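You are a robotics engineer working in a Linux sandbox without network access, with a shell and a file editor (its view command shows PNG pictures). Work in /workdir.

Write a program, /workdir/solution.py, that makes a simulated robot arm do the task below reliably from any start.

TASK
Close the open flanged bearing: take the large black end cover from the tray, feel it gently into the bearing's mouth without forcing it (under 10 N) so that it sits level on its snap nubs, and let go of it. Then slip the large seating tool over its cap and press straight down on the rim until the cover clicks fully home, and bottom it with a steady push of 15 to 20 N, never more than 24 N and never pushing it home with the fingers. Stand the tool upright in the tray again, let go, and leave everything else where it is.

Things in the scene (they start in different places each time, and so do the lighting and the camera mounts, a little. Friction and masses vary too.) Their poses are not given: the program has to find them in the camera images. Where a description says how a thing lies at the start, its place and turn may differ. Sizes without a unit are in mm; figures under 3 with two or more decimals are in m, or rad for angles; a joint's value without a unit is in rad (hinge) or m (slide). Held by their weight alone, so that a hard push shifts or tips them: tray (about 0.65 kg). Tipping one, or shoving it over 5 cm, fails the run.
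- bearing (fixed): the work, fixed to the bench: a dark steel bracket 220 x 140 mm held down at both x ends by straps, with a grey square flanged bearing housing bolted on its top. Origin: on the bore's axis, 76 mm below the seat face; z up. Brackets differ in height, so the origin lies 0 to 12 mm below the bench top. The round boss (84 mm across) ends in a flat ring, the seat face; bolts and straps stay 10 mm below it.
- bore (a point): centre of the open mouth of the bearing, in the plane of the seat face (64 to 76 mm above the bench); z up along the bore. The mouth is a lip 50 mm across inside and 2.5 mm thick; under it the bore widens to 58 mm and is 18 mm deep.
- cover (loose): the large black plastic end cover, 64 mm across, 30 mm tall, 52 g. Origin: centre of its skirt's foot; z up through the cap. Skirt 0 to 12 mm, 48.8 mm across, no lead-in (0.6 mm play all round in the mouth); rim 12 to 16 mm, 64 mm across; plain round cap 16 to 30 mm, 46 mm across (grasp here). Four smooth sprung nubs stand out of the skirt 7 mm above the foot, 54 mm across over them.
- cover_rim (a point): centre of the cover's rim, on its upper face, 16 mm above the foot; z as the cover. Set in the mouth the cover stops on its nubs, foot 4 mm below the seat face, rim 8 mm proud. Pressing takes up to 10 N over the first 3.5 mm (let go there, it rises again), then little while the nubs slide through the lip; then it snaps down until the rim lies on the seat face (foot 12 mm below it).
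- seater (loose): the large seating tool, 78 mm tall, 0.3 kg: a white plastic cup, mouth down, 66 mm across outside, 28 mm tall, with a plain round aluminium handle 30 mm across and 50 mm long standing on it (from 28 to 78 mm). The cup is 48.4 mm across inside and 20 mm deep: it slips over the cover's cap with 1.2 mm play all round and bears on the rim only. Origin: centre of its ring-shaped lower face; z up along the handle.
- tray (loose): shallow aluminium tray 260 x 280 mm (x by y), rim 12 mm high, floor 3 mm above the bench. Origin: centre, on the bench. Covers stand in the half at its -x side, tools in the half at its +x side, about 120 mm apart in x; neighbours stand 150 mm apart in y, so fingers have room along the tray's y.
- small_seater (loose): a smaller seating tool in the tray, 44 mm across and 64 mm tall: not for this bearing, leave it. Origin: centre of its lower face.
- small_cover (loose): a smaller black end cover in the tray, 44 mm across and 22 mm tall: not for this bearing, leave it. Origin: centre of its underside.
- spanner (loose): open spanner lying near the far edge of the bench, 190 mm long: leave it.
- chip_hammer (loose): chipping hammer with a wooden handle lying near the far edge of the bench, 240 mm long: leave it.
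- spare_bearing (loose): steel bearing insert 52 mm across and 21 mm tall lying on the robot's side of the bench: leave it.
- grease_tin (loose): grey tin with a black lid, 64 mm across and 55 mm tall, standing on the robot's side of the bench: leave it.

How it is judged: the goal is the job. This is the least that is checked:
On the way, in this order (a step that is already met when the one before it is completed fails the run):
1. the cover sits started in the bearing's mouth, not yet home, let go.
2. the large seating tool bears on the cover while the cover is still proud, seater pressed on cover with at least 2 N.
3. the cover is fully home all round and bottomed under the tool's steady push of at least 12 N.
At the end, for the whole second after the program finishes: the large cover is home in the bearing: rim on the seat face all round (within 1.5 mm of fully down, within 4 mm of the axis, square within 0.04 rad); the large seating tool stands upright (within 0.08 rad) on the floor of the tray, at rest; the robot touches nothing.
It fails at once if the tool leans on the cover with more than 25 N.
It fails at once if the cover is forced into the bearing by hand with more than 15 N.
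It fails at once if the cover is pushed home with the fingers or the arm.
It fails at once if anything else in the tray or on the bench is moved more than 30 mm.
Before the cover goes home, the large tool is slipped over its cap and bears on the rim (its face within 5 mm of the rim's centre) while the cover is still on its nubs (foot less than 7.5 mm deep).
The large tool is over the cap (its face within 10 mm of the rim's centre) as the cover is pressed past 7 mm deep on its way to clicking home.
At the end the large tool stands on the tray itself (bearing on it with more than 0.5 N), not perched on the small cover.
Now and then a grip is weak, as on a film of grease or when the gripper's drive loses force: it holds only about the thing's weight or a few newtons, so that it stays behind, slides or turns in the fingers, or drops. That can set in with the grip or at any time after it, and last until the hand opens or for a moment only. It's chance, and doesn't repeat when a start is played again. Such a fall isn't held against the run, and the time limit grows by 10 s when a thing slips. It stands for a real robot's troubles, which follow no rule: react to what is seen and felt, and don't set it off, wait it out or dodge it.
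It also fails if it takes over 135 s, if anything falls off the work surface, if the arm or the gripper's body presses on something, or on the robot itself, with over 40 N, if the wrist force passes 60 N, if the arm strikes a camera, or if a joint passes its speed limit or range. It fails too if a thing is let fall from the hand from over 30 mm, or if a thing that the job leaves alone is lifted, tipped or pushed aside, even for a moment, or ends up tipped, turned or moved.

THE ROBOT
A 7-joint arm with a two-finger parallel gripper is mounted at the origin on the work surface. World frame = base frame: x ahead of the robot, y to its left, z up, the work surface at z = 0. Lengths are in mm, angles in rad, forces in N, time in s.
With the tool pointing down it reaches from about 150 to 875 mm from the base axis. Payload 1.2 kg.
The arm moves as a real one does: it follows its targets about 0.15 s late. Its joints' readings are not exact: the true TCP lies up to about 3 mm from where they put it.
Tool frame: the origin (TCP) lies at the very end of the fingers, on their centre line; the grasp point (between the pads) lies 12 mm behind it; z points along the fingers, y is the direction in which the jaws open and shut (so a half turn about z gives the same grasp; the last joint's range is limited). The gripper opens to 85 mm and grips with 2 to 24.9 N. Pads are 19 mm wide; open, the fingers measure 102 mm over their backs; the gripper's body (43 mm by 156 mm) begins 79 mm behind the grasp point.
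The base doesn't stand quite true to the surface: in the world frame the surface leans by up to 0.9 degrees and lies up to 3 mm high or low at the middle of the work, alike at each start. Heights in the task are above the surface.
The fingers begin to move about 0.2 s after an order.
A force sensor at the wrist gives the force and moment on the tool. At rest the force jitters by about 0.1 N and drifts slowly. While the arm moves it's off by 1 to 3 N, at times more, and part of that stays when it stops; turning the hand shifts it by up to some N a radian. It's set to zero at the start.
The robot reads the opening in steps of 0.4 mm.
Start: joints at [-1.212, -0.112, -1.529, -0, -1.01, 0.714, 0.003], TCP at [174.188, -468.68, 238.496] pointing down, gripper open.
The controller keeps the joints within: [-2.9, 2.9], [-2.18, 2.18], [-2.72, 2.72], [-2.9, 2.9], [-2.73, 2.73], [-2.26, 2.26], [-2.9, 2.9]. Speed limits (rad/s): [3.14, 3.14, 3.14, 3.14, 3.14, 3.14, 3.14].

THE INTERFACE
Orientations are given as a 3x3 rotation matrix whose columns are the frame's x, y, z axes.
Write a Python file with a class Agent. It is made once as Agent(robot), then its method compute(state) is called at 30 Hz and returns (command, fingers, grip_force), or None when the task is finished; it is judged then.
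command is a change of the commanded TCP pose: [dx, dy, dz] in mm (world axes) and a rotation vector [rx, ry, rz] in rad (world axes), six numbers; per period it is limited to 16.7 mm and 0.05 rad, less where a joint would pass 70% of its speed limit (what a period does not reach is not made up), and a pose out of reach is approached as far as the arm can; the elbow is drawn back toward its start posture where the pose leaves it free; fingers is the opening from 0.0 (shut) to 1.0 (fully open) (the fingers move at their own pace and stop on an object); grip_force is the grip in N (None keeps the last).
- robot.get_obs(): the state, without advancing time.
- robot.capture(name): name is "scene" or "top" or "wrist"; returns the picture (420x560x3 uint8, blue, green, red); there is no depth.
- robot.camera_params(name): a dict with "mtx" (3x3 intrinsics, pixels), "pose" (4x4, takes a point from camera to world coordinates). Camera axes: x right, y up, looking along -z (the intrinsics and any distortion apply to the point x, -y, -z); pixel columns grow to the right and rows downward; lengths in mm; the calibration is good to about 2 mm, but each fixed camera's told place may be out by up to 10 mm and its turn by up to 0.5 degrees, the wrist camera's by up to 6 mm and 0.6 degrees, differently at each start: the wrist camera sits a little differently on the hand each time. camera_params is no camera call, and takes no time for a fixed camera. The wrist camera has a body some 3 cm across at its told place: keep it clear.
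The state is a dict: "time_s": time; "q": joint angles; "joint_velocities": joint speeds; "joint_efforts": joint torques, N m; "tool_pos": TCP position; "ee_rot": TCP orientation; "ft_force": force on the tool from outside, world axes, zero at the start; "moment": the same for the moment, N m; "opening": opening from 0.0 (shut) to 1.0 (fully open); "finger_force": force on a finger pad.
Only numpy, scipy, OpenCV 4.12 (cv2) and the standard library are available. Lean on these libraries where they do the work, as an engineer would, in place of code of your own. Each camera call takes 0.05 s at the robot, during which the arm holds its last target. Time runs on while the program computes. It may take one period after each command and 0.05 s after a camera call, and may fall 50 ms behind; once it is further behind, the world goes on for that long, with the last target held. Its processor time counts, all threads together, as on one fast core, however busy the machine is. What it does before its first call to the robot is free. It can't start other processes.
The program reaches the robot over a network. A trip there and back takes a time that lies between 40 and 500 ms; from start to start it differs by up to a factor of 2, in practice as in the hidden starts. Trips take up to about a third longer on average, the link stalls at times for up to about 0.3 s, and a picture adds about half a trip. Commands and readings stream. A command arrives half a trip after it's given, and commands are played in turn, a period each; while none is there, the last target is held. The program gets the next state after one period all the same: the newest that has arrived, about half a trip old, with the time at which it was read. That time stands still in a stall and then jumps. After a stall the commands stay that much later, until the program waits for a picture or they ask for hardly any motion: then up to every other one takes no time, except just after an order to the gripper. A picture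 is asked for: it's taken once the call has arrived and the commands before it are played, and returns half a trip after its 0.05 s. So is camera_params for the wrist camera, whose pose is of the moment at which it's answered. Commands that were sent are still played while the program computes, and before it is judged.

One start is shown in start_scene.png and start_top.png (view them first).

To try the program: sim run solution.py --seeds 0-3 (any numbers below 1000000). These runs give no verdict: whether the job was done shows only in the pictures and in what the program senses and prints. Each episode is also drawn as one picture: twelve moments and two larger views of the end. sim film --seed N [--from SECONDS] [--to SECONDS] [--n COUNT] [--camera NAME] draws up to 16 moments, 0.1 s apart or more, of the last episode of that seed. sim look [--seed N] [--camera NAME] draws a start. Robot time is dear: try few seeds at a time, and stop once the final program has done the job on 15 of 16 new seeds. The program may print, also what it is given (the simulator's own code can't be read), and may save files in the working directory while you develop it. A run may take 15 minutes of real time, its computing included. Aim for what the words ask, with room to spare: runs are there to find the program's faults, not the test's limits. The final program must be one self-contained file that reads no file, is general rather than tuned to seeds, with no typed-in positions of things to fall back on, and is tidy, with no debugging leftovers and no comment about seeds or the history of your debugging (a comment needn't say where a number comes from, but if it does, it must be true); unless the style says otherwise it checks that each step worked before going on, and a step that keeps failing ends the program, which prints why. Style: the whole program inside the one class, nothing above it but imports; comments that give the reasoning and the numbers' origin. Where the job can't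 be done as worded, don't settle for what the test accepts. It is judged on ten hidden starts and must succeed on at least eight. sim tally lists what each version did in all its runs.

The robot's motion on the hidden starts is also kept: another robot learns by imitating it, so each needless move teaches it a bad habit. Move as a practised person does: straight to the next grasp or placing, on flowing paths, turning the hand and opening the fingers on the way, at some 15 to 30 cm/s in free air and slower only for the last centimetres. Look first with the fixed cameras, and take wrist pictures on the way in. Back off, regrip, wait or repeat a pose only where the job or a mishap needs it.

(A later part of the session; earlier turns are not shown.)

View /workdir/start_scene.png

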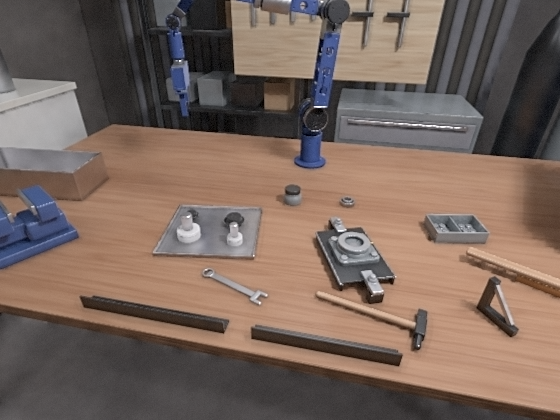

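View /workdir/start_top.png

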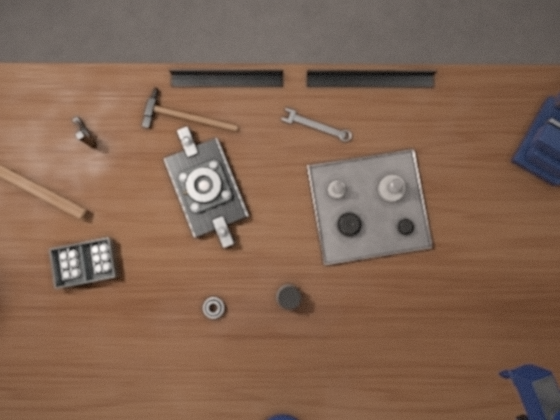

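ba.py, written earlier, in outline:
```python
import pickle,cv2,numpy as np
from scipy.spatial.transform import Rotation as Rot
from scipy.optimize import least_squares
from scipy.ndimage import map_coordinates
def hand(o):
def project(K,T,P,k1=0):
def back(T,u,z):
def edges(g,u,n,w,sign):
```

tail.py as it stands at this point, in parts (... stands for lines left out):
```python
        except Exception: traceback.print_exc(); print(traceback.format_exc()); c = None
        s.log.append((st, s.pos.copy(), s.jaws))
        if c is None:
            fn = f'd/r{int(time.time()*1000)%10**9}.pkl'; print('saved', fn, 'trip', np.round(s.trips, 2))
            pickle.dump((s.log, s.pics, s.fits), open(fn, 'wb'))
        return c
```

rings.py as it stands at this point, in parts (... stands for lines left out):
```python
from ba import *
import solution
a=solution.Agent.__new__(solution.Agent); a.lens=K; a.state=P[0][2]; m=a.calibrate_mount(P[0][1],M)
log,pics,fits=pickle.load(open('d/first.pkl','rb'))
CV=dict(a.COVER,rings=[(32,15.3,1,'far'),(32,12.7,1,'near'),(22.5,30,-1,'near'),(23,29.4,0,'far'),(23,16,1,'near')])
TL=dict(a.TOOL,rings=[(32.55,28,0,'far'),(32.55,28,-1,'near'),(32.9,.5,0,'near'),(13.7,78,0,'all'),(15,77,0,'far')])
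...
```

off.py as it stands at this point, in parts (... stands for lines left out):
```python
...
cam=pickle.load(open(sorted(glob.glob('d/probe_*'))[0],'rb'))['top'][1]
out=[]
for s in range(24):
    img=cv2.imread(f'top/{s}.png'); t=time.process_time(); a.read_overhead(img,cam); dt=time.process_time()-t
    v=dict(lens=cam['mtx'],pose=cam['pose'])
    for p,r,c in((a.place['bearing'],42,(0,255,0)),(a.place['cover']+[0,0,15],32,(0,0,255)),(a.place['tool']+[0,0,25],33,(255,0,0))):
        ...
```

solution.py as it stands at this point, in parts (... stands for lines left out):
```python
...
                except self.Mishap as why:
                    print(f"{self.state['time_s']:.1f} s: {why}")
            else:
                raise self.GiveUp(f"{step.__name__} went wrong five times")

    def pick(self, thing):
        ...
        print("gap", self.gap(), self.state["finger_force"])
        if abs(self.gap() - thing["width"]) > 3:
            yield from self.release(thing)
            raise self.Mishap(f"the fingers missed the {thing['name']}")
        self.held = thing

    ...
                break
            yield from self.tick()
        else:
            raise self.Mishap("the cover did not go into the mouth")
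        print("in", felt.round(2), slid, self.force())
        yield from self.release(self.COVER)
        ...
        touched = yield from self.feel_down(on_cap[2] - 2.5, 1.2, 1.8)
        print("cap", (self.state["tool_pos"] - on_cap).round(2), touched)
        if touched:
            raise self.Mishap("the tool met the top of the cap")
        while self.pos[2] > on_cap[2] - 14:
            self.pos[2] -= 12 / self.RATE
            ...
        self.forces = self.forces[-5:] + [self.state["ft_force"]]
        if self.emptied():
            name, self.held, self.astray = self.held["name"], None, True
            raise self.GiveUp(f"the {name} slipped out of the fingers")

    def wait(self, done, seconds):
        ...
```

```bash
cd /workdir; cat > solution.py <<'E'
import cv2
import numpy as np
from scipy.ndimage import map_coordinates
from scipy.optimize import least_squares
from scipy.spatial.transform import Rotation


class Agent:
    """Starts the end cover in the bearing by hand, presses it home with the seating tool, returns the tool.

    The top camera finds things to some 2 cm. The wrist camera, calibrated on the fingers at each start,
    finds them to about 1 mm by fitting their circular edges; the last millimetre is done by feel.
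    The job is a generator that moves the commanded pose (pos, rot) and yields once a period.
    Lengths are in mm, angles in rad, forces in N. Numbers not explained are sizes from the task.
    """

    class Mishap(Exception):
        """A step went wrong and can be tried again."""

    class GiveUp(Exception):
        """The job can't be finished."""

    RATE = 30
    STROKE = 85.0
    GRIP = 24.9  # the most there is: friction alone has to pass the push on to the tool
    UP = np.array([0.0, 0.0, 1.0])
    # Commands add up from the controller's first target, the robot's stated start pose (its yaw
    # follows from the first and last joint). The readings begin a few mm off it and then settle on it.
    START, START_YAW = (174.188, -468.68, 238.496), np.pi - 1.212 - 0.003
    FAST, BRISK, SLOW = 270.0, 180.0, 40.0  # mm/s: across, up and down, near contact
    PUSH = 17.5  # the middle of the 15 to 20 N asked for
    # Tilt of the cover as it goes in. It puts the leading edge of the foot 1.6 mm low, as a lead-in, yet
    # the trailing edge is in the mouth before the leading nub touches (24.4 * DIP + 27 * DIP < 4 mm).
    DIP = 0.065

    # hold:   height of the fingertips above the thing's origin (3 mm clear of the rim, 8 mm of the cup).
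    # solids: (radius, from z, to z), for what hides what.
    # rings:  edges as (radius, z, sign, half). Sign 1 is brighter outside, -1 darker, 0 either; the half
    #         is that near to or far from the camera. They are the task's sizes less the chamfers and
    #         facets measured in wrist pictures.
    # sure:   share of the edge points that must fit for the thing to count as seen.
    COVER = dict(name="cover", width=46, height=30, hold=19, sure=0.55, solids=[(32, 12, 16), (23, 16, 30)],
                 rings=[(32, 15.3, 1, "far"), (31.75, 12.7, 1, "near"), (22.55, 30, -1, "near"),
                        (23, 29.4, 0, "far")])
    TOOL = dict(name="tool", width=30, height=78, hold=36, sure=0.35, solids=[(33, 0, 28), (15, 28, 78)],
                rings=[(32.5, 28, 0, "far"), (32.5, 28, -1, "near"), (13.65, 78, 0, "all")])
    # The cup's lower edge is lost in its own shadow on the tray, but shows once the tool is lifted.
    LIFTED_TOOL = dict(TOOL, rings=TOOL["rings"] + [(32.85, 0.5, 0, "near")])
    SEAT = dict(sure=0.5, solids=[], rings=[(25.05, 0, 1, "all"), (41.85, 0, -1, "all")])
    # Outline of the +y finger as the wrist camera sees it, in the tool frame with y counted from the
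    # pad's face: pad, inner side, outer side. Triangulated from pictures at several openings.
    FINGER = [[(-8.35, 0.1, -1.0), (8.66, -0.1, -1.7), (8.68, 0.0, -28.8)],
              [(8.57, 3.46, -39.6), (8.83, 6.76, -52.5), (8.91, 4.97, -67.9)],
              [(-10.95, 25.9, -75.5), (-9.05, 11.8, -73.5), (-9.19, 13.74, -49.7), (-9.09, 8.12, -28.6),
               (-8.95, 8.15, -0.06), (-9.67, 2.82, -1.58)]]

    def __init__(self, robot):
        self.robot = robot
        self.state = robot.get_obs()
        self.pos, self.rot = np.array(self.START), self.pointing_down(self.START_YAW)
        self.step = np.zeros(3)  # the last period's move
        self.jaws = self.STROKE
        self.held = None
        self.astray = False  # the thing wanted next is not where it was last seen
        self.aligned = False  # the top camera's findings have been corrected by the wrist camera
        self.tool_stand = None
        self.forces, self.zero = [], np.zeros(3)
        self.trips = []
        self.job = self.run()

    def compute(self, state):
        self.state = state
        self.forces = self.forces[-3:] + [state["ft_force"]]
        pos, rot = self.pos.copy(), self.rot
        try:
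            next(self.job)
        except StopIteration:
            return None
        except self.GiveUp as why:
            self.report(f"stopped: {why}")
            return None
        self.step = self.pos - pos
        return np.r_[self.step, (self.rot * rot.inv()).as_rotvec()], self.jaws / self.STROKE, self.GRIP

    def report(self, text):
        print(f"{self.state['time_s']:5.1f} s  {text}")

    # ---------------------------------------------------------------------------------- the job

    def run(self):
        self.survey()
        for thing, step in ((self.COVER, self.start_cover), (self.TOOL, self.press_home),
                            (self.TOOL, self.put_tool_back)):
            for _ in range(5):
                try:
                    if self.held is None:
                        yield from self.pick(thing)
                    yield from step()
                    break
                except self.Mishap as why:
                    self.report(f"mishap: {why}")
            else:
                raise self.GiveUp(f"{step.__name__} went wrong five times")

    def pick(self, thing):
        name, yaw = thing["name"], self.tray_yaw
        if self.astray:
            yield from self.look_around(thing)
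            # It may lie against something now: close the jaws across the line to its nearest neighbour.
            lines = [spot - self.place[name] for other, spot in self.place.items() if other != name]
            nearest = min(lines, key=np.linalg.norm)
            if np.linalg.norm(nearest[:2]) < 130:
                yaw = (np.arctan2(nearest[1], nearest[0]) + np.pi / 2) % np.pi - np.pi / 2
        guess = self.place[name]
        yield from self.hover(guess, max(guess[2] + thing["height"] + 45, 110), yaw, thing["width"] + 20)
        view = yield from self.look()
        # White on aluminium is faint from the top camera, so the tool is sought all over the tray. Its
        # facets make its size a poor gauge of height, but the cover has shown where the floor is.
        on_tray = thing is self.TOOL and self.tool_stand is None and not self.astray
        found, _ = self.search(view, thing, self.tray_spots(2) if on_tray else self.grid(guess, 36, 2))
        found, _, seen = self.locate(view, thing, found, self.fingers(), rise=1 if on_tray else 10)
        self.astray = not seen
        if not seen:
            raise self.Mishap(f"the {name} is not where it was expected")
        if not self.aligned:  # most of the top camera's error is the same for all it has found
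            self.place = {other: spot + found - guess for other, spot in self.place.items()}
            self.tray, self.aligned = self.tray + found - guess, True
        if thing is self.TOOL and self.tool_stand is None:
            self.tool_stand = found
        self.place[name] = found
        grasp = found + thing["hold"] * self.UP
        yield from self.travel([(found + (thing["height"] + 22) * self.UP, self.BRISK),
                                (grasp + 6 * self.UP, 150), (grasp, self.SLOW)])
        yield from self.grip(thing)

    def look_around(self, thing):
        """Finds a thing that has got away, from high enough to clear the tool standing on the bearing."""
        name, seat = thing["name"], self.place["bearing"]
        yield from self.hover(self.place[name], 220, self.tray_yaw, self.STROKE)
        view = yield from self.look()
        levels = [self.grid(np.r_[self.place[name][:2], self.tray[2]], 170, 2)]
        if np.linalg.norm((self.place[name] - seat)[:2]) < 200:  # on the bracket, the seat or the cover
            levels += [self.grid(seat + height * self.UP, 90, 2) for height in range(-48, 29, 12)]
        found, _ = max((self.search(view, thing, spots) for spots in levels), key=lambda result: result[1])
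        self.place[name], _, seen = self.locate(view, thing, found, self.fingers())
        if not seen:
            raise self.GiveUp(f"the {name} is nowhere to be seen standing upright")

    def start_cover(self):
        # Carried with its foot 12 mm above the tools' handles; the seat face is lower than they are.
        yield from self.carry_to_bearing(self.tray[2] + 78 + 12 + self.COVER["hold"], 12, self.DIP)
        view = yield from self.look(exact=True)
        offset, turn = self.in_hand(view, self.COVER)
        hiding = self.fingers() + self.solids(self.COVER, self.carried(offset))
        spots = self.grid(self.place["bearing"], 18, 1.5, range(-12, 13, 4))
        seat, _, seen = self.locate(view, self.SEAT, self.search(view, self.SEAT, spots, hiding)[0], hiding)
        if not seen:
            raise self.Mishap("the bearing's mouth was not made out")
        self.place["bearing"] = seat
        yield from self.ease_in(seat, offset, self.bearing_rot * turn.inv())
        yield from self.release(self.COVER)

        # Cover and seat in one picture tell how it sits, whatever the arm's readings are worth.
        view = yield from self.look()
        spots = self.grid(seat, 12, 1, (-4, 0))
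        cover, tilt, seen = self.locate(view, self.COVER, self.search(view, self.COVER, spots)[0],
                                        self.fingers(), lean=0.01)
        boss, _, _ = self.locate(view, self.SEAT, np.r_[cover[:2], seat[2]],
                                 self.fingers() + self.solids(self.COVER, cover), rise=0.3)
        self.place["cover"], self.astray = cover, not seen
        off_axis, depth = np.linalg.norm((cover - boss)[:2]), boss[2] - cover[2]
        if not seen or off_axis > 2 or depth < 2 or np.linalg.norm(tilt) > 0.06:
            raise self.Mishap(f"the cover does not sit on its nubs ({off_axis:.1f} mm off, {depth:.1f} mm deep)")
        if depth > 8:
            raise self.GiveUp("the cover has gone home without the tool")
        self.place["cover"] = np.r_[(seat + cover - boss)[:2], seat[2] - 4]
        self.report(f"cover on its nubs, {depth:.1f} mm deep, {off_axis:.1f} mm off the axis")

    def ease_in(self, seat, offset, level):
        """Hooks the dipped edge of the foot into the mouth, slides on until the rest drops in, levels it.

        The play in the arm's joints alone is more than the mouth's 0.6 mm, so the cover comes down 2 mm
        short of the axis and slides up to 2 mm past it; the dipped edge centres it sideways.
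        """
        dip = self.DIP * np.cross(self.UP, self.onward)
        rot = Rotation.from_rotvec(dip) * level
        foot = -2 * self.onward + 3.2 * self.UP  # from the middle of the mouth
        ready = seat + foot - rot.apply(offset)
        yield from self.travel([(ready + 8 * self.UP, 60), (ready, 25)], rot)
        yield from self.zero_force()
        slid = levelled = 0.0
        for _ in range(7 * self.RATE):
            felt = self.carried(offset) - seat
            if felt[2] < -1.8 or levelled:  # in all round: level it and give way to the side force
                levelled += 1.5 / self.RATE
                foot[:2] += 0.15 * (felt + 0.5 * self.force() - foot)[:2]
            elif foot[2] < 0.5 and slid < 4:
                slid += 3 / self.RATE
                foot += 3 / self.RATE * self.onward
            # Never sent deeper than the nubs' 4 mm, so the fingers can't push it past them.
            foot[2] = max(foot[2] + self.sink(foot[2] - felt[2], 1.6), -3.8)
            self.rot = Rotation.from_rotvec(max(0.0, 1 - levelled) * dip) * level
            self.pos = seat + foot - self.rot.apply(offset)
            yield from self.tick()
            if levelled >= 1:
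                return
        raise self.Mishap("the cover did not go into the mouth")

    def press_home(self):
        seat, cover = self.place["bearing"], self.place["cover"]
        cap = cover + 30 * self.UP
        # High enough to clear the cap even if the tool has slid to the end of its handle.
        yield from self.carry_to_bearing(cap[2] + 76, 8)
        offset, turn = self.in_hand((yield from self.look()), self.LIFTED_TOOL)
        rot = self.bearing_rot * turn.inv()
        on_cap = cap - rot.apply(offset)
        yield from self.travel([(on_cap + 16 * self.UP, 90), (on_cap + 2.5 * self.UP, 30)], rot)
        yield from self.zero_force()
        # The nubs give way at some 6 N, so the cup must not lean on the top of the cap.
        if (yield from self.feel_down(on_cap[2] - 2.5, 1.3, 1.8)):
            yield from self.travel([(self.pos + 5 * self.UP, self.SLOW)], ease=0.2)
            view = yield from self.look(exact=True)
            hiding = self.fingers() + self.solids(self.TOOL, self.carried(offset))
            boss, _, seen = self.locate(view, self.SEAT, seat, hiding, rise=0.3)
            if seen:
                self.place["bearing"], self.place["cover"] = boss, boss - 4 * self.UP
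            raise self.Mishap("the tool met the top of the cap")
        while self.pos[2] > on_cap[2] - 14:  # down the cap to the rim
            self.pos[2] -= 12 / self.RATE
            yield from self.tick()
        yield from self.push()

        # The picture is taken under the steady push. The tool's face is 4 mm above the seat face when
        # the cover is home and 12 mm when it is not; the picture also shows any slip in the fingers.
        view = yield from self.look()
        pressed, _ = self.in_hand(view, self.LIFTED_TOOL)
        face = self.place["tool"] = self.carried(pressed)
        push, proud = self.force()[2], face[2] - seat[2] - 4
        if offset[2] - pressed[2] > 3.5:
            self.report("the tool slid in the fingers: gripping it anew")
            yield from self.travel([(self.state["tool_pos"] + self.UP, self.SLOW)])
            yield from self.release(self.TOOL)
            yield from self.travel([(face + self.TOOL["hold"] * self.UP, self.SLOW)])
            yield from self.grip(self.TOOL)
        if abs(proud) > 3.5:
            raise self.Mishap(f"the tool stopped {proud:.1f} mm above where the cover is home")
        self.report(f"cover home (rim {proud:+.1f} mm), bottomed with {push:.1f} N")

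    def push(self):
        """Presses through the click and on until the push has been steady for 0.7 s."""
        # The arm is the spring: measured 2 N/mm at 680 mm from the base, and joints of a given stiffness
        # make it stiffer with the square of nearness. The force is raised by at most 8 N/s, and the last
        # of it over 1.6 lags, slowly enough for the late readings not to overshoot.
        stiffness = 2.0 * (680 / np.hypot(*self.pos[:2])) ** 2
        steady = 0
        for _ in range(20 * self.RATE):
            force = self.force()
            steady = steady + 1 if abs(force[2] - self.PUSH) < 2 else 0
            if steady > 0.7 * self.RATE:
                return
            rise = np.clip((self.PUSH - force[2]) / (1.6 * self.lag()), -8, 8)
            self.pos += np.r_[0.1 * force[:2], -rise / stiffness] / self.RATE  # yields sideways too
            yield from self.tick()
        raise self.Mishap("the push did not become steady")

    def put_tool_back(self):
        stand, rot = self.tool_stand, self.pointing_down(self.tray_yaw + np.pi)
        # Slowly off the cap, and straight up by more than the handle's length before turning aside.
        height = self.place["bearing"][2] + 4 + 78 + 25
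        yield from self.travel([(self.pos + 20 * self.UP, self.SLOW), (np.r_[self.pos[:2], height], self.BRISK),
                                (np.r_[stand[:2], height], self.FAST), (stand + 85 * self.UP, self.BRISK)], rot)
        offset, turn = self.in_hand((yield from self.look()), self.LIFTED_TOOL)
        rot = rot * turn.inv()
        down = stand - rot.apply(offset)
        yield from self.travel([(down + 12 * self.UP, 120), (down + 4 * self.UP, self.SLOW)], rot)
        yield from self.zero_force()
        if not (yield from self.feel_down(down[2] - 8, 1.5, 2.5)):
            raise self.Mishap("the tool did not meet the tray's floor")
        yield from self.release(self.TOOL)
        yield from self.travel([(stand + 115 * self.UP, self.BRISK)])
        self.place["tool"], _, seen = self.locate((yield from self.look()), self.TOOL, stand, self.fingers(), rise=1)
        self.astray = not seen
        if not seen:
            raise self.Mishap("the tool does not stand where it was put")
        self.report("tool stands in the tray")

    # ---------------------------------------------------------------------------------- hand and arm

    @staticmethod
    def pointing_down(yaw):
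        return Rotation.from_euler("xz", [np.pi, yaw])

    def gap(self):
        return self.state["opening"] * self.STROKE

    def lag(self):
        """Seconds from a command until its effect is read: a trip and the arm's own 0.15 s."""
        return np.median(self.trips) + 0.15

    def force(self):
        return np.mean(self.forces[-2:], axis=0) - self.zero

    def carried(self, offset):
        """Where the readings put a point given in the tool frame."""
        return self.state["tool_pos"] + self.state["ee_rot"] @ offset

    def tick(self):
        """Lets a period pass. Fingers that close up have lost their load: then the arm is braked."""
        yield
        if self.held is None or self.gap() > self.held["width"] - 8:
            return
        name, here, step = self.held["name"], self.state["tool_pos"], self.step
        self.held = None
        self.astray = np.linalg.norm((here - self.place[name])[:2]) > 20  # else it merely stayed behind
        if self.astray:
            self.place[name] = np.r_[here[:2], self.tray[2]]
        for share in np.linspace(1, 0, 9):
            self.pos = self.pos + share * np.r_[step[:2], max(step[2], 0)]
            yield
        raise self.Mishap(f"the {name} slipped out of the fingers")

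    def wait(self, seconds, until=lambda: False):
        for _ in range(round(seconds * self.RATE)):
            if until():
                return
            yield from self.tick()

    def arrived(self, within):
        return np.linalg.norm(self.state["tool_pos"] - self.pos) < within

    def grip(self, thing):
        self.jaws = 0.0
        yield from self.wait(2.5, lambda: self.state["finger_force"] > 1 or self.gap() < thing["width"] - 4)
        if abs(self.gap() - thing["width"]) > 2.5:
            yield from self.release(thing)
            raise self.Mishap(f"the fingers missed the {thing['name']}")
        self.held = thing

    def release(self, thing):
        self.held, self.jaws = None, thing["width"] + 20
        yield from self.wait(2.5, lambda: self.gap() > thing["width"] + 3)

    def travel(self, legs, rot=None, jaws=None, ease=0.5):
        """Runs through legs of (goal, speed) in one movement, turning and setting the jaws on the way.

        Smoothing the steps over `ease` seconds rounds the corners and softens start and stop.
        """
        steps, at = [], self.pos
        for goal, speed in legs:
            count = int(np.ceil(np.linalg.norm(goal - at) / speed * self.RATE)) or 1
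            steps += [(goal - at) / count] * count
            at = goal
        # The hand turns while it moves across, not while it rises or sinks next to something.
        across = np.linalg.norm(np.array(steps)[:, :2], axis=1) + 0.01
        turn = np.zeros(3) if rot is None else (rot * self.rot.inv()).as_rotvec()
        ease = max(ease, np.linalg.norm(turn) / 0.6)  # keeps a big turn on a short way under 1.2 rad/s
        window = np.hanning(int(ease * self.RATE) + 2)[1:-1]
        steps = np.c_[steps, np.outer(across / across.sum(), turn)]
        steps = np.array([np.convolve(column, window / window.sum()) for column in steps.T]).T
        for i, step in enumerate(steps):
            if jaws is not None and i == 2 * len(steps) // 3:
                self.jaws = jaws
            self.pos, self.rot = self.pos + step[:3], Rotation.from_rotvec(step[3:]) * self.rot
            yield from self.tick()

    def hover(self, spot, height, yaw, jaws):
        """Takes the empty hand above a spot, first rising clear of the cap of the cover in the bearing."""
        clear = max(self.place["bearing"][2] + 70, height)
        rise = [(np.r_[self.pos[:2], clear], self.BRISK)] if self.pos[2] < clear - 10 else []
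        yield from self.travel(rise + [(np.r_[spot[:2], height], self.FAST)], self.pointing_down(yaw + np.pi), jaws)

    def carry_to_bearing(self, height, short, dip=0.0):
        """Stops `short` of the bearing, so that the base joint goes on the same way after the picture."""
        rot = Rotation.from_rotvec(dip * np.cross(self.UP, self.onward)) * self.bearing_rot
        over = np.r_[(self.place["bearing"] - short * self.onward)[:2], height]
        # A slow first 5 mm: joints that reverse stick for a moment, which at speed drags the load aside.
        yield from self.travel([(self.pos + 5 * self.UP, 25), (np.r_[self.pos[:2], height], self.BRISK),
                                (over, self.FAST)], rot, ease=0.6)

    def zero_force(self):
        """The sensor's offset changes with every move and turn, so it is taken just before a contact."""
        yield from self.wait(2.0, lambda: self.arrived(1.5))
        self.zero = np.median(self.forces, axis=0)

    def sink(self, ahead, lead):
        """This period's change of height when feeling the way down, the target being `ahead` of the reading.

        The target stays within `lead` of the last reading, and less as the force grows (none at 3.6 N).
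        That bounds the force of an unforeseen contact however late the readings come.
        """
        allowed = lead * np.clip(1.2 - self.force()[2] / 3, -1, 1)
        pace = lead / self.lag() / self.RATE
        return np.clip(-allowed - ahead, -pace, pace)

    def feel_down(self, lowest, force, lead):
        """Sinks until `force` is felt (True) or the TCP is below `lowest` (False)."""
        for _ in range(10 * self.RATE):
            height = self.state["tool_pos"][2]
            if self.force()[2] > force:
                return True
            if height < lowest:
                break
            self.pos[2] += self.sink(self.pos[2] - height, lead)
            yield from self.tick()
        return False

    # ---------------------------------------------------------------------------------- looking

    def capture(self, name):
        """Takes a picture. It costs 0.05 s and one and a half trips, which measures the link."""
        before = self.robot.get_obs()["time_s"]
        picture = self.robot.capture(name)
        self.state = self.robot.get_obs()
        self.trips.append(max(0.04, (self.state["time_s"] - before - 0.05) / 1.5))
        return picture

    def hand_pose(self):
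        return self.pose(self.state["ee_rot"], self.state["tool_pos"])

    @staticmethod
    def pose(matrix, position):
        return np.r_[np.c_[matrix, position], [[0, 0, 0, 1]]]

    def look(self, exact=False):
        """A wrist view. Its pose is read a little after the picture, so the arm has to have stopped."""
        yield from self.wait(0.35)
        if exact:
            yield from self.wait(1.5, lambda: self.arrived(1.0))
        picture = self.capture("wrist")
        return self.make_view(picture.mean(axis=2), self.lens, self.hand_pose() @ self.mount)

    def survey(self):
        self.read_overhead(self.capture("top"), self.robot.camera_params("top"))
        camera = self.robot.camera_params("wrist")
        picture = self.capture("wrist")
        self.lens = camera["mtx"]
        self.mount = self.calibrate_mount(picture, np.linalg.inv(self.hand_pose()) @ camera["pose"])
        # At the bearing the jaws lie along the way the base joint swings when coming from the tray:
        # the cover is dipped and slid that way, in which the pads hold it rigidly.
        seat = self.place["bearing"]
        around = np.cross(self.UP, seat) / np.hypot(*seat[:2])
        self.onward = around * np.sign(around @ (seat - self.tray))
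        self.bearing_rot = self.pointing_down(np.pi + np.arctan2(seat[1], seat[0]))

    def read_overhead(self, picture, camera):
        """Finds tray and bracket as grey rectangles on the wood, then the round things on them."""
        view = self.make_view(picture.mean(axis=2), camera["mtx"], camera["pose"], blur=0.7)
        bold = self.make_view(picture.mean(axis=2), camera["mtx"], camera["pose"], blur=0.7, faint=0.1)
        step = 10  # a map of the bench within the arm's reach
        bench = np.dstack(np.broadcast_arrays(*np.meshgrid(range(150, 876, step), range(-600, 601, step)), 15.0))
        colour = cv2.remap(cv2.GaussianBlur(np.float32(picture), (0, 0), 1.5),
                           np.float32(self.project(view, bench)), None, cv2.INTER_LINEAR)
        # Colour and brightness count against the wood's (the median), which takes out the lighting.
        light = colour.mean(axis=2)
        warmth = (colour[..., 2] - colour[..., 0]) / (light + 10)
        grey = np.clip(2 - warmth / (0.3 * np.median(warmth)), 0, 1)
        bright = np.clip(4 * light / np.median(light) - 2.4, 0, 1)
        tray_score, cell, self.tray_yaw = self.find_rectangle(grey * bright, (260, 280), step)
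        self.tray = np.r_[bench[cell][:2], 3]  # the middle of its floor
        _, cell, _ = self.find_rectangle(grey * ~self.in_tray(bench, -10), (220, 140), step)
        seat, seat_score = self.search(view, self.SEAT, self.grid(np.r_[bench[cell][:2], 70], 30, 1.5))
        self.place, scores = dict(bearing=seat), dict(tray=tray_score, bearing=seat_score)
        # Boldest first; each one found is ruled out as a place for the next.
        spots = self.tray_spots(3)
        for name, seen_in, rings in (
                ("cover", bold, [(32, 14, 1, "all")]), ("small cover", bold, [(22, 10, 1, "all")]),
                ("tool", view, [(33, 28, 0, "all"), (33, 0, 0, "near"), (15, 78, 0, "all")])):
            solids = self.TOOL["solids"] if name == "tool" else []
            self.place[name], scores[name] = self.search(seen_in, dict(solids=solids, rings=rings), spots)
            spots = spots[np.linalg.norm(spots - self.place[name], axis=1) > 50]
        for name in ("tray", "bearing", "cover"):
            if scores[name] < 0.45:  # true finds score 0.7 to 1
                raise self.GiveUp(f"the top camera does not show the {name}")

    @staticmethod
    def find_rectangle(mask, size, step):
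        """Score, cell and turn of the rectangle that is fullest of the mask with an empty 20 mm border."""
        x, y = np.meshgrid(*[np.arange(-220, 221, step)] * 2)
        results = []
        for turn in np.radians(np.arange(-44, 45, 4)):
            c, s = np.cos(turn), np.sin(turn)
            beyond = np.maximum(np.abs(c * x + s * y) - size[0] / 2, np.abs(c * y - s * x) - size[1] / 2)
            inside = np.clip(0.5 - beyond / step, 0, 1)
            border = np.clip(0.5 - (beyond - 20) / step, 0, 1) - inside
            kernel = np.float32(inside / inside.sum() - border / border.sum())
            score = cv2.filter2D(np.float32(mask), -1, kernel, borderType=cv2.BORDER_CONSTANT)
            results.append((score.max(), np.unravel_index(score.argmax(), score.shape), turn))
        return max(results)

    def calibrate_mount(self, picture, told):
        """The wrist camera's true pose on the hand: the one from which the fingers look as they do."""
        view = self.make_view(picture[..., 2], self.lens, told, blur=2.0)  # blue on wood is plainest in red
        ends = np.array([pair for line in self.FINGER for pair in zip(line, line[1:])]) + [0, self.gap() / 2, 0]
        ends = np.r_[ends[:, ::-1], ends * [1, -1, 1]]  # both fingers, each run with its dark side inward
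        run = ends[:, 1] - ends[:, 0]
        points = (ends[:, :1] + np.linspace(0.2, 0.8, 7)[:, None] * run[:, None]).reshape(-1, 3)
        tangents = np.repeat(run / np.linalg.norm(run, axis=1, keepdims=True), 7, axis=0)
        signs = np.ones(len(points))
        shifts = self.grid(np.zeros(3), 9, 1, range(-8, 9, 2))  # the told place is out by up to 6 mm
        shift = shifts[self.match(view, points, tangents, signs, shifts).argmax()]

        def model(x):
            return Rotation.from_rotvec(x[3:]).apply(points) + shift + x[:3], tangents

        x, share = self.fit(view, model, signs, np.array([10, 10, 10, 0.02, 0.02, 0.02]))
        if share < 0.5:
            raise self.GiveUp("the wrist camera does not show the fingers")
        return np.linalg.inv(self.pose(Rotation.from_rotvec(x[3:]).as_matrix(), shift + x[:3])) @ told

    def in_hand(self, view, thing):
        """The held thing's origin in the tool frame, and how it has turned about the pads' axis.

        The pads centre it along y, but it may have slid along them or swung between them.
        """
        drops = np.arange(thing["solids"][-1][1] - 2, thing["height"] + 1, 1.5)
        spots = np.array([(x, 0, -drop) for x in np.arange(-10, 10.5) for drop in drops])
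        results = []
        for turn in np.arange(-4, 5) * 0.07:
            # A frame at the TCP in which a thing that has turned this far stands upright.
            hand = self.pose((self.pointing_down(0) * Rotation.from_euler("y", -turn)).as_matrix(), np.zeros(3))
            turned = dict(view, pose=hand @ self.mount)
            origin, score = self.search(turned, thing, spots, self.fingers(hand))
            results.append((score - 0.6 * abs(turn), turn, hand, turned, origin))  # unturned is likeliest
        _, turn, hand, turned, origin = max(results, key=lambda result: result[0])
        origin, tilt, seen = self.refine(turned, thing, origin, self.fingers(hand), (10, 0.1, 10, 0.001, 0.01))
        if not seen:
            raise self.Mishap(f"the {thing['name']} was not made out in the fingers")
        turn -= tilt[1]
        # Less than 0.03 rad is within the error of the fit, and harmless.
        return hand[:3, :3].T @ origin, Rotation.from_euler("y", turn if abs(turn) > 0.03 else 0.0)

    def locate(self, view, thing, guess, hiding, rise=10.0, lean=0.001):
        """Pins down a standing thing from a guess good to 4 mm; rise and lean are the doubts allowed."""
        spots = self.grid(guess, 4, 1, range(-6, 7, 2) if rise > 2 else (0,))
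        origin, _ = self.search(view, thing, spots, hiding)
        return self.refine(view, thing, origin, hiding, (10, 10, rise, lean, lean))

    # ---------------------------------------------------------------------------------- edge fitting

    @staticmethod
    def make_view(grey, lens, pose, blur=1.2, faint=0.012):
        """A picture with its camera. `slope` is the direction of its edges, fading below `faint` contrast."""
        grey = np.float32(grey)
        slope = np.dstack(np.gradient(cv2.GaussianBlur(np.log(grey + 20), (0, 0), blur))[::-1])
        slope /= np.sqrt((slope ** 2).sum(axis=2, keepdims=True) + faint ** 2)
        return dict(grey=cv2.GaussianBlur(grey, (0, 0), 0.7), slope=slope, lens=lens, pose=pose)

    @staticmethod
    def project(view, points):
        local = (points - view["pose"][:3, 3]) @ view["pose"][:3, :3]
        return local[..., :2] / local[..., 2:] * [-1, 1] * np.diag(view["lens"])[:2] + view["lens"][:2, 2]

    def project_edges(self, view, points, tangents):
        """Pixels of edge points, and the outward normals there."""
        pixels = self.project(view, points)
        along = self.project(view, points + 0.1 * tangents) - pixels
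        return pixels, along[:, ::-1] * [-1, 1] / np.linalg.norm(along, axis=1, keepdims=True)

    @staticmethod
    def grid(centre, reach, step, heights=(0,)):
        span = np.arange(-reach, reach + step / 2, step)
        return centre + np.stack(np.meshgrid(span, span, heights), axis=-1).reshape(-1, 3)

    def in_tray(self, points, margin):
        local = (points - self.tray) @ Rotation.from_euler("z", self.tray_yaw).as_matrix()
        return (np.abs(local[..., :2]) < np.array([130, 140]) - margin).all(axis=-1)

    def tray_spots(self, step):
        spots = self.grid(self.tray, 170, step)
        return spots[self.in_tray(spots, 20)]

    def fingers(self, hand=None):
        """Upright cylinders (x, y, radius, from z, to z) round the tip and the shank of each finger."""
        hand = self.hand_pose() if hand is None else hand
        return [(*(hand @ [0, side * (self.gap() / 2 + out), -(low + high) / 2, 1])[:2], radius,
                 hand[2, 3] + low, hand[2, 3] + high)
                for side in (-1, 1) for out, radius, low, high in ((5, 9, 0, 30), (9, 10, 30, 90))]

    @staticmethod
    def solids(thing, origin):
        return [(*origin[:2], radius, origin[2] + low, origin[2] + high) for radius, low, high in thing["solids"]]

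    def outline(self, view, thing, origin, hiding, count):
        """Points (from the origin), tangents and signs of the thing's edges that no cylinder hides."""
        angle = np.linspace(0, 2 * np.pi, count, endpoint=False)
        out = np.c_[np.cos(angle), np.sin(angle), np.zeros(count)]
        parts = []
        for radius, z, sign, half in thing["rings"]:
            points, level = origin + radius * out + z * self.UP, origin[2] + z
            rays = view["pose"][:3, 3] - points
            near = (rays * out).sum(axis=1) > 0
            seen = dict(all=np.ones(count, bool), near=near, far=~near)[half]
            own = [solid for solid in self.solids(thing, origin) if solid[2] < radius - 2]
            for x, y, reach, low, high in own + list(hiding):
                if high > level + 1:
                    rise = np.linspace(max(low, level), high, 12)[:, None, None] - level
                    passing = (points + rays * rise / rays[:, 2:])[..., :2]
                    seen &= np.linalg.norm(passing - (x, y), axis=2).min(axis=0) > reach + 1.5
            parts.append(np.c_[points - origin, np.cross(self.UP, out), np.full(count, sign)][seen])
        parts = np.vstack(parts)
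        return parts[:, :3], parts[:, 3:6], parts[:, 6]

    def match(self, view, points, tangents, signs, shifts):
        """For each shift of an outline, how well the picture's edges run along it (-1 to 1)."""
        normals = np.float32(self.project_edges(view, points + shifts.mean(axis=0), tangents)[1])
        to_image = view["lens"] * [1, -1, -1] @ view["pose"][:3, :3].T
        u, v, w = (np.float32(to_image @ shifts.T)[:, :, None]
                   + np.float32(to_image @ (points - view["pose"][:3, 3]).T)[:, None])
        slope = cv2.remap(view["slope"], u / w, v / w, cv2.INTER_LINEAR)
        across = slope[..., 0] * normals[:, 0] + slope[..., 1] * normals[:, 1]
        either = 2 * across ** 2 - slope[..., 0] ** 2 - slope[..., 1] ** 2  # wood grain averages to 0
        return np.where(signs, np.float32(signs) * across, either).mean(axis=1)

    def search(self, view, thing, spots, hiding=()):
        """The spot where the thing matches best, and its score."""
        scores = self.match(view, *self.outline(view, thing, spots.mean(axis=0), hiding, 32), spots)
        return spots[scores.argmax()], scores.max()

    def refine(self, view, thing, origin, hiding, spread):
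        """Fits origin and tilt (about x and y) to a fraction of a pixel; tells whether the thing is there."""
        points, tangents, signs = self.outline(view, thing, origin, hiding, 96)

        def model(x):
            return origin + x[:3] + points + np.cross([x[3], x[4], 0], points), tangents

        x, share = self.fit(view, model, signs, np.array(spread))
        return origin + x[:3], x[3:], share > thing["sure"]

    def fit(self, view, model, signs, spread):
        """Moves model(x) onto the nearest edges, x being held to about `spread`.

        Returns x and the share of the points that end within 0.7 pixel of an edge.
        """
        x = np.zeros(len(spread))
        for reach in (3, 2, 1.5):
            pixels, normals = self.project_edges(view, *model(x))
            edges, weights = self.find_edges(view, pixels, normals, signs, reach)

            def misses(x):
                return ((self.project(view, model(x)[0]) - edges) * normals).sum(axis=1)

            def residuals(x):  # the arctangent keeps shadows and glints from pulling far
                return np.r_[np.arctan(2 * misses(x)) / 2 * weights, x / spread]

            x = least_squares(residuals, x, x_scale=spread, max_nfev=12, ftol=1e-4).x
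        return x, np.mean((np.abs(misses(x)) < 0.7) & (weights > 0))

    @staticmethod
    def find_edges(view, pixels, normals, signs, reach):
        """The steepest point within `reach` pixels along each normal, and a weight that is 0 for noise."""
        span = np.arange(-reach, reach + 0.01, 0.25)
        probes = pixels[:, None] + span[:, None] * normals[:, None]
        sideways = (normals[:, ::-1] * [-1, 1])[:, None]
        profile = np.mean([map_coordinates(view["grey"], (probes + k * sideways).T[::-1], order=1, cval=np.nan).T
                           for k in (-1, 0, 1)], axis=0)
        slope = np.nan_to_num(np.gradient(profile, 0.25, axis=1))
        slope = np.where(signs[:, None], signs[:, None] * slope, np.abs(slope))
        peak, rows = slope.argmax(axis=1), np.arange(len(pixels))
        inner = np.clip(peak, 1, len(span) - 2)
        a, b, c = slope[rows, inner - 1], slope[rows, inner], slope[rows, inner + 1]
        offset = span[inner] + 0.125 * np.clip((a - c) / (a - 2 * b + c - 1e-9), -1, 1)  # a parabola's top
        return pixels + offset[:, None] * normals, np.clip((b - 1.5) / 5, 0, 1) * (peak == inner)
E
cat > tail.py <<'E'


import pickle, time, traceback
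Base = Agent
class Agent(Base):
    def __init__(s, robot):
        np.set_printoptions(precision=2, suppress=True, linewidth=200)
        s.log = []; s.pics = []; s.fits = []; s.marks = []
        Base.__init__(s, robot)
    def capture(s, name):
        p = Base.capture(s, name); s.pics.append((name, p, s.state, s.robot.camera_params('top'))); return p
    def fit(s, *a):
        r = Base.fit(s, *a); s.share = r[1]; return r
    def refine(s, view, thing, origin, hiding, spread):
        r = Base.refine(s, view, thing, origin, hiding, spread)
        print('   %5.1f fit' % s.state['time_s'], thing.get('name', 'seat'), r[0], r[1] * 1000, 'q %.2f' % s.share)
        s.fits.append((len(s.pics) - 1, view['lens'], view['pose'], thing, origin, hiding, r)); return r
    def phase(s, name, gen):
        a = len(s.log); r = yield from gen; s.marks.append((name, a, len(s.log)))
        F = np.array([l[0]['ft_force'] for l in s.log[a:]] or [s.zero]) - s.zero
        print('   %5.1f %s %.1fs peak %.1f end' % (s.state['time_s'], name, (len(s.log) - a) / 30, np.linalg.norm(F[-45:] if name == 'ease' else F, axis=1).max()), s.force(), 'err', s.state['tool_pos'] - s.pos, 'z %.1f r %.0f' % (s.state['tool_pos'][2], np.hypot(*s.pos[:2])))
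        return r
    def ease_in(s, seat, offset, level):
        yield from s.phase('ease', Base.ease_in(s, seat, offset, level)); print('         felt', s.carried(offset) - seat, 'onward', s.onward)
    def feel_down(s, *a): return s.phase('feel', Base.feel_down(s, *a))
    def push(s): return s.phase('push', Base.push(s))
    def compute(s, st):
        try: c = Base.compute(s, st)
        except Exception: print(traceback.format_exc()); c = None
        s.log.append((st, s.pos.copy(), s.jaws))
        if c is None:
            fn = f'd/r{int(time.time()*1000)%10**9}.pkl'; print('saved', fn, 'trip %.2f' % np.median(s.trips))
            pickle.dump((s.log, s.pics, s.fits), open(fn, 'wb'))
        return c
E
cat > off2.py <<'E'
import pickle,cv2,numpy as np,sys,time,solution
from ba import M,K
np.set_printoptions(precision=2,suppress=True,linewidth=200)
class A(solution.Agent):
    def __init__(s): pass
    def fit(s,*a):
        r=super().fit(*a); s.share=r[1]; s.x=r[0]; return r
a=A(); a.lens=K
for fn,L in (('d/first.pkl',[(3,a.COVER,18.2),(5,a.LIFTED_TOOL,33.5)]),('d/second.pkl',[(3,a.COVER,0),(6,a.LIFTED_TOOL,36),(7,a.LIFTED_TOOL,36),(8,a.LIFTED_TOOL,36)])):
    log,pics,fits=pickle.load(open(fn,'rb')); a.state=pics[1][2]; a.mount=a.calibrate_mount(pics[1][1],M)
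    for k,th,tr in L:
        a.state=pics[k][2]; t=time.process_time(); v=a.make_view(pics[k][1].mean(2),K,a.hand_pose()@a.mount)
        o,turn=a.in_hand(v,th); print(th['name'],o,tr,turn.as_rotvec(),a.x[3:]*1000,a.share,time.process_time()-t)
        for ang in (.05,-.12,.2):
            m=a.mount.copy(); a.mount=a.pose(solution.Rotation.from_euler('y',ang).as_matrix(),np.zeros(3))@m
            o2,turn=a.in_hand(v,th); print('    ',ang,turn.as_rotvec()*1000,o2-solution.Rotation.from_euler('y',ang).apply(o),round(a.share,2)); a.mount=m
a.state=None
cam=pics[0][3]; out=[]
for s in range(24):
    img=cv2.imread(f'top/{s}.png'); a.read_overhead(img,cam); v=dict(lens=cam['mtx'],pose=cam['pose'])
    for p,r,c in((a.place['bearing'],42,(0,255,0)),(a.place['cover']+[0,0,15],32,(0,0,255)),(a.place['tool']+[0,0,25],33,(255,0,0))):
        cv2.circle(img,tuple(np.int32(a.project(v,p).round())),int(r/2.4)+3,c,1)
    out.append(img[90:330,80:500])
cv2.imwrite('m.png',np.vstack([np.hstack(out[r*4:r*4+4]) for r in range(6)]))
E
OMP_NUM_THREADS=1 python3 off2.py
```

View /workdir/m.png

```text
cover [ 0.23  0.02 18.35] 18.2 [0. 0. 0.] [ 0.09 -4.19] 0.8571428571428571 0.06214025600000006
     0.05 [0. 0. 0.] [-1.19 -0.04 -0.61] 0.63
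     -0.12 [  0.   -83.61   0.  ] [0.91 0.02 0.68] 0.72
     0.2 [  0.   144.44   0.  ] [-1.44 -0.03 -0.42] 0.58
tool [-1.51 -0.01 35.4 ] 33.5 [0. 0. 0.] [-0.03  1.24] 0.5421686746987951 0.09551474199999999
     0.05 [ 0.   58.84  0.  ] [-0.34 -0.08 -1.93] 0.53
     -0.12 [0. 0. 0.] [ 3.56  0.06 -7.59] 0.53
     0.2 [  0.   206.21   0.  ] [-0.71 -0.11 -1.79] 0.55
cover [ 1.7  -0.02 18.89] 0 [0. 0. 0.] [ 0.01 -2.89] 0.8942307692307693 0.06277882400000001
     0.05 [0. 0. 0.] [-1.36  0.   -0.92] 0.61
     -0.12 [  0.   -90.57   0.  ] [0.98 0.02 0.94] 0.74
     0.2 [  0.   145.18   0.  ] [-1.78  0.01 -0.83] 0.59
tool [ 0.94 -0.11 36.05] 36 [0. 0. 0.] [-0.28  0.28] 0.5679012345679012 0.09009775999999992
     0.05 [ 0.   56.05  0.  ] [ 0.06  0.02 -0.46] 0.51
     -0.12 [0. 0. 0.] [ 3.94  0.17 -5.62] 0.56
     0.2 [  0.   204.77   0.  ] [-0.2  -0.01 -0.63] 0.53
tool [ 1.64 -0.01 36.49] 36 [0. 0. 0.] [-0.06 -4.7 ] 0.5625 0.08003831800000016
     0.05 [0. 0. 0.] [-0.66  0.03  2.73] 0.36
     -0.12 [0. 0. 0.] [ 3.42  0.09 -6.5 ] 0.58
     0.2 [  0.   208.65   0.  ] [-0.13 -0.   -0.51] 0.54
tool [ 1.22 -0.07 35.9 ] 36 [0. 0. 0.] [-0.17 -1.18] 0.5185185185185185 0.08793655199999995
     0.05 [0. 0. 0.] [0.29 0.07 4.14] 0.48
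     -0.12 [   0.   -142.75    0.  ] [-0.12  0.04  1.76] 0.58
     0.2 [  0.   150.79   0.  ] [1.05 0.11 4.66] 0.47
```

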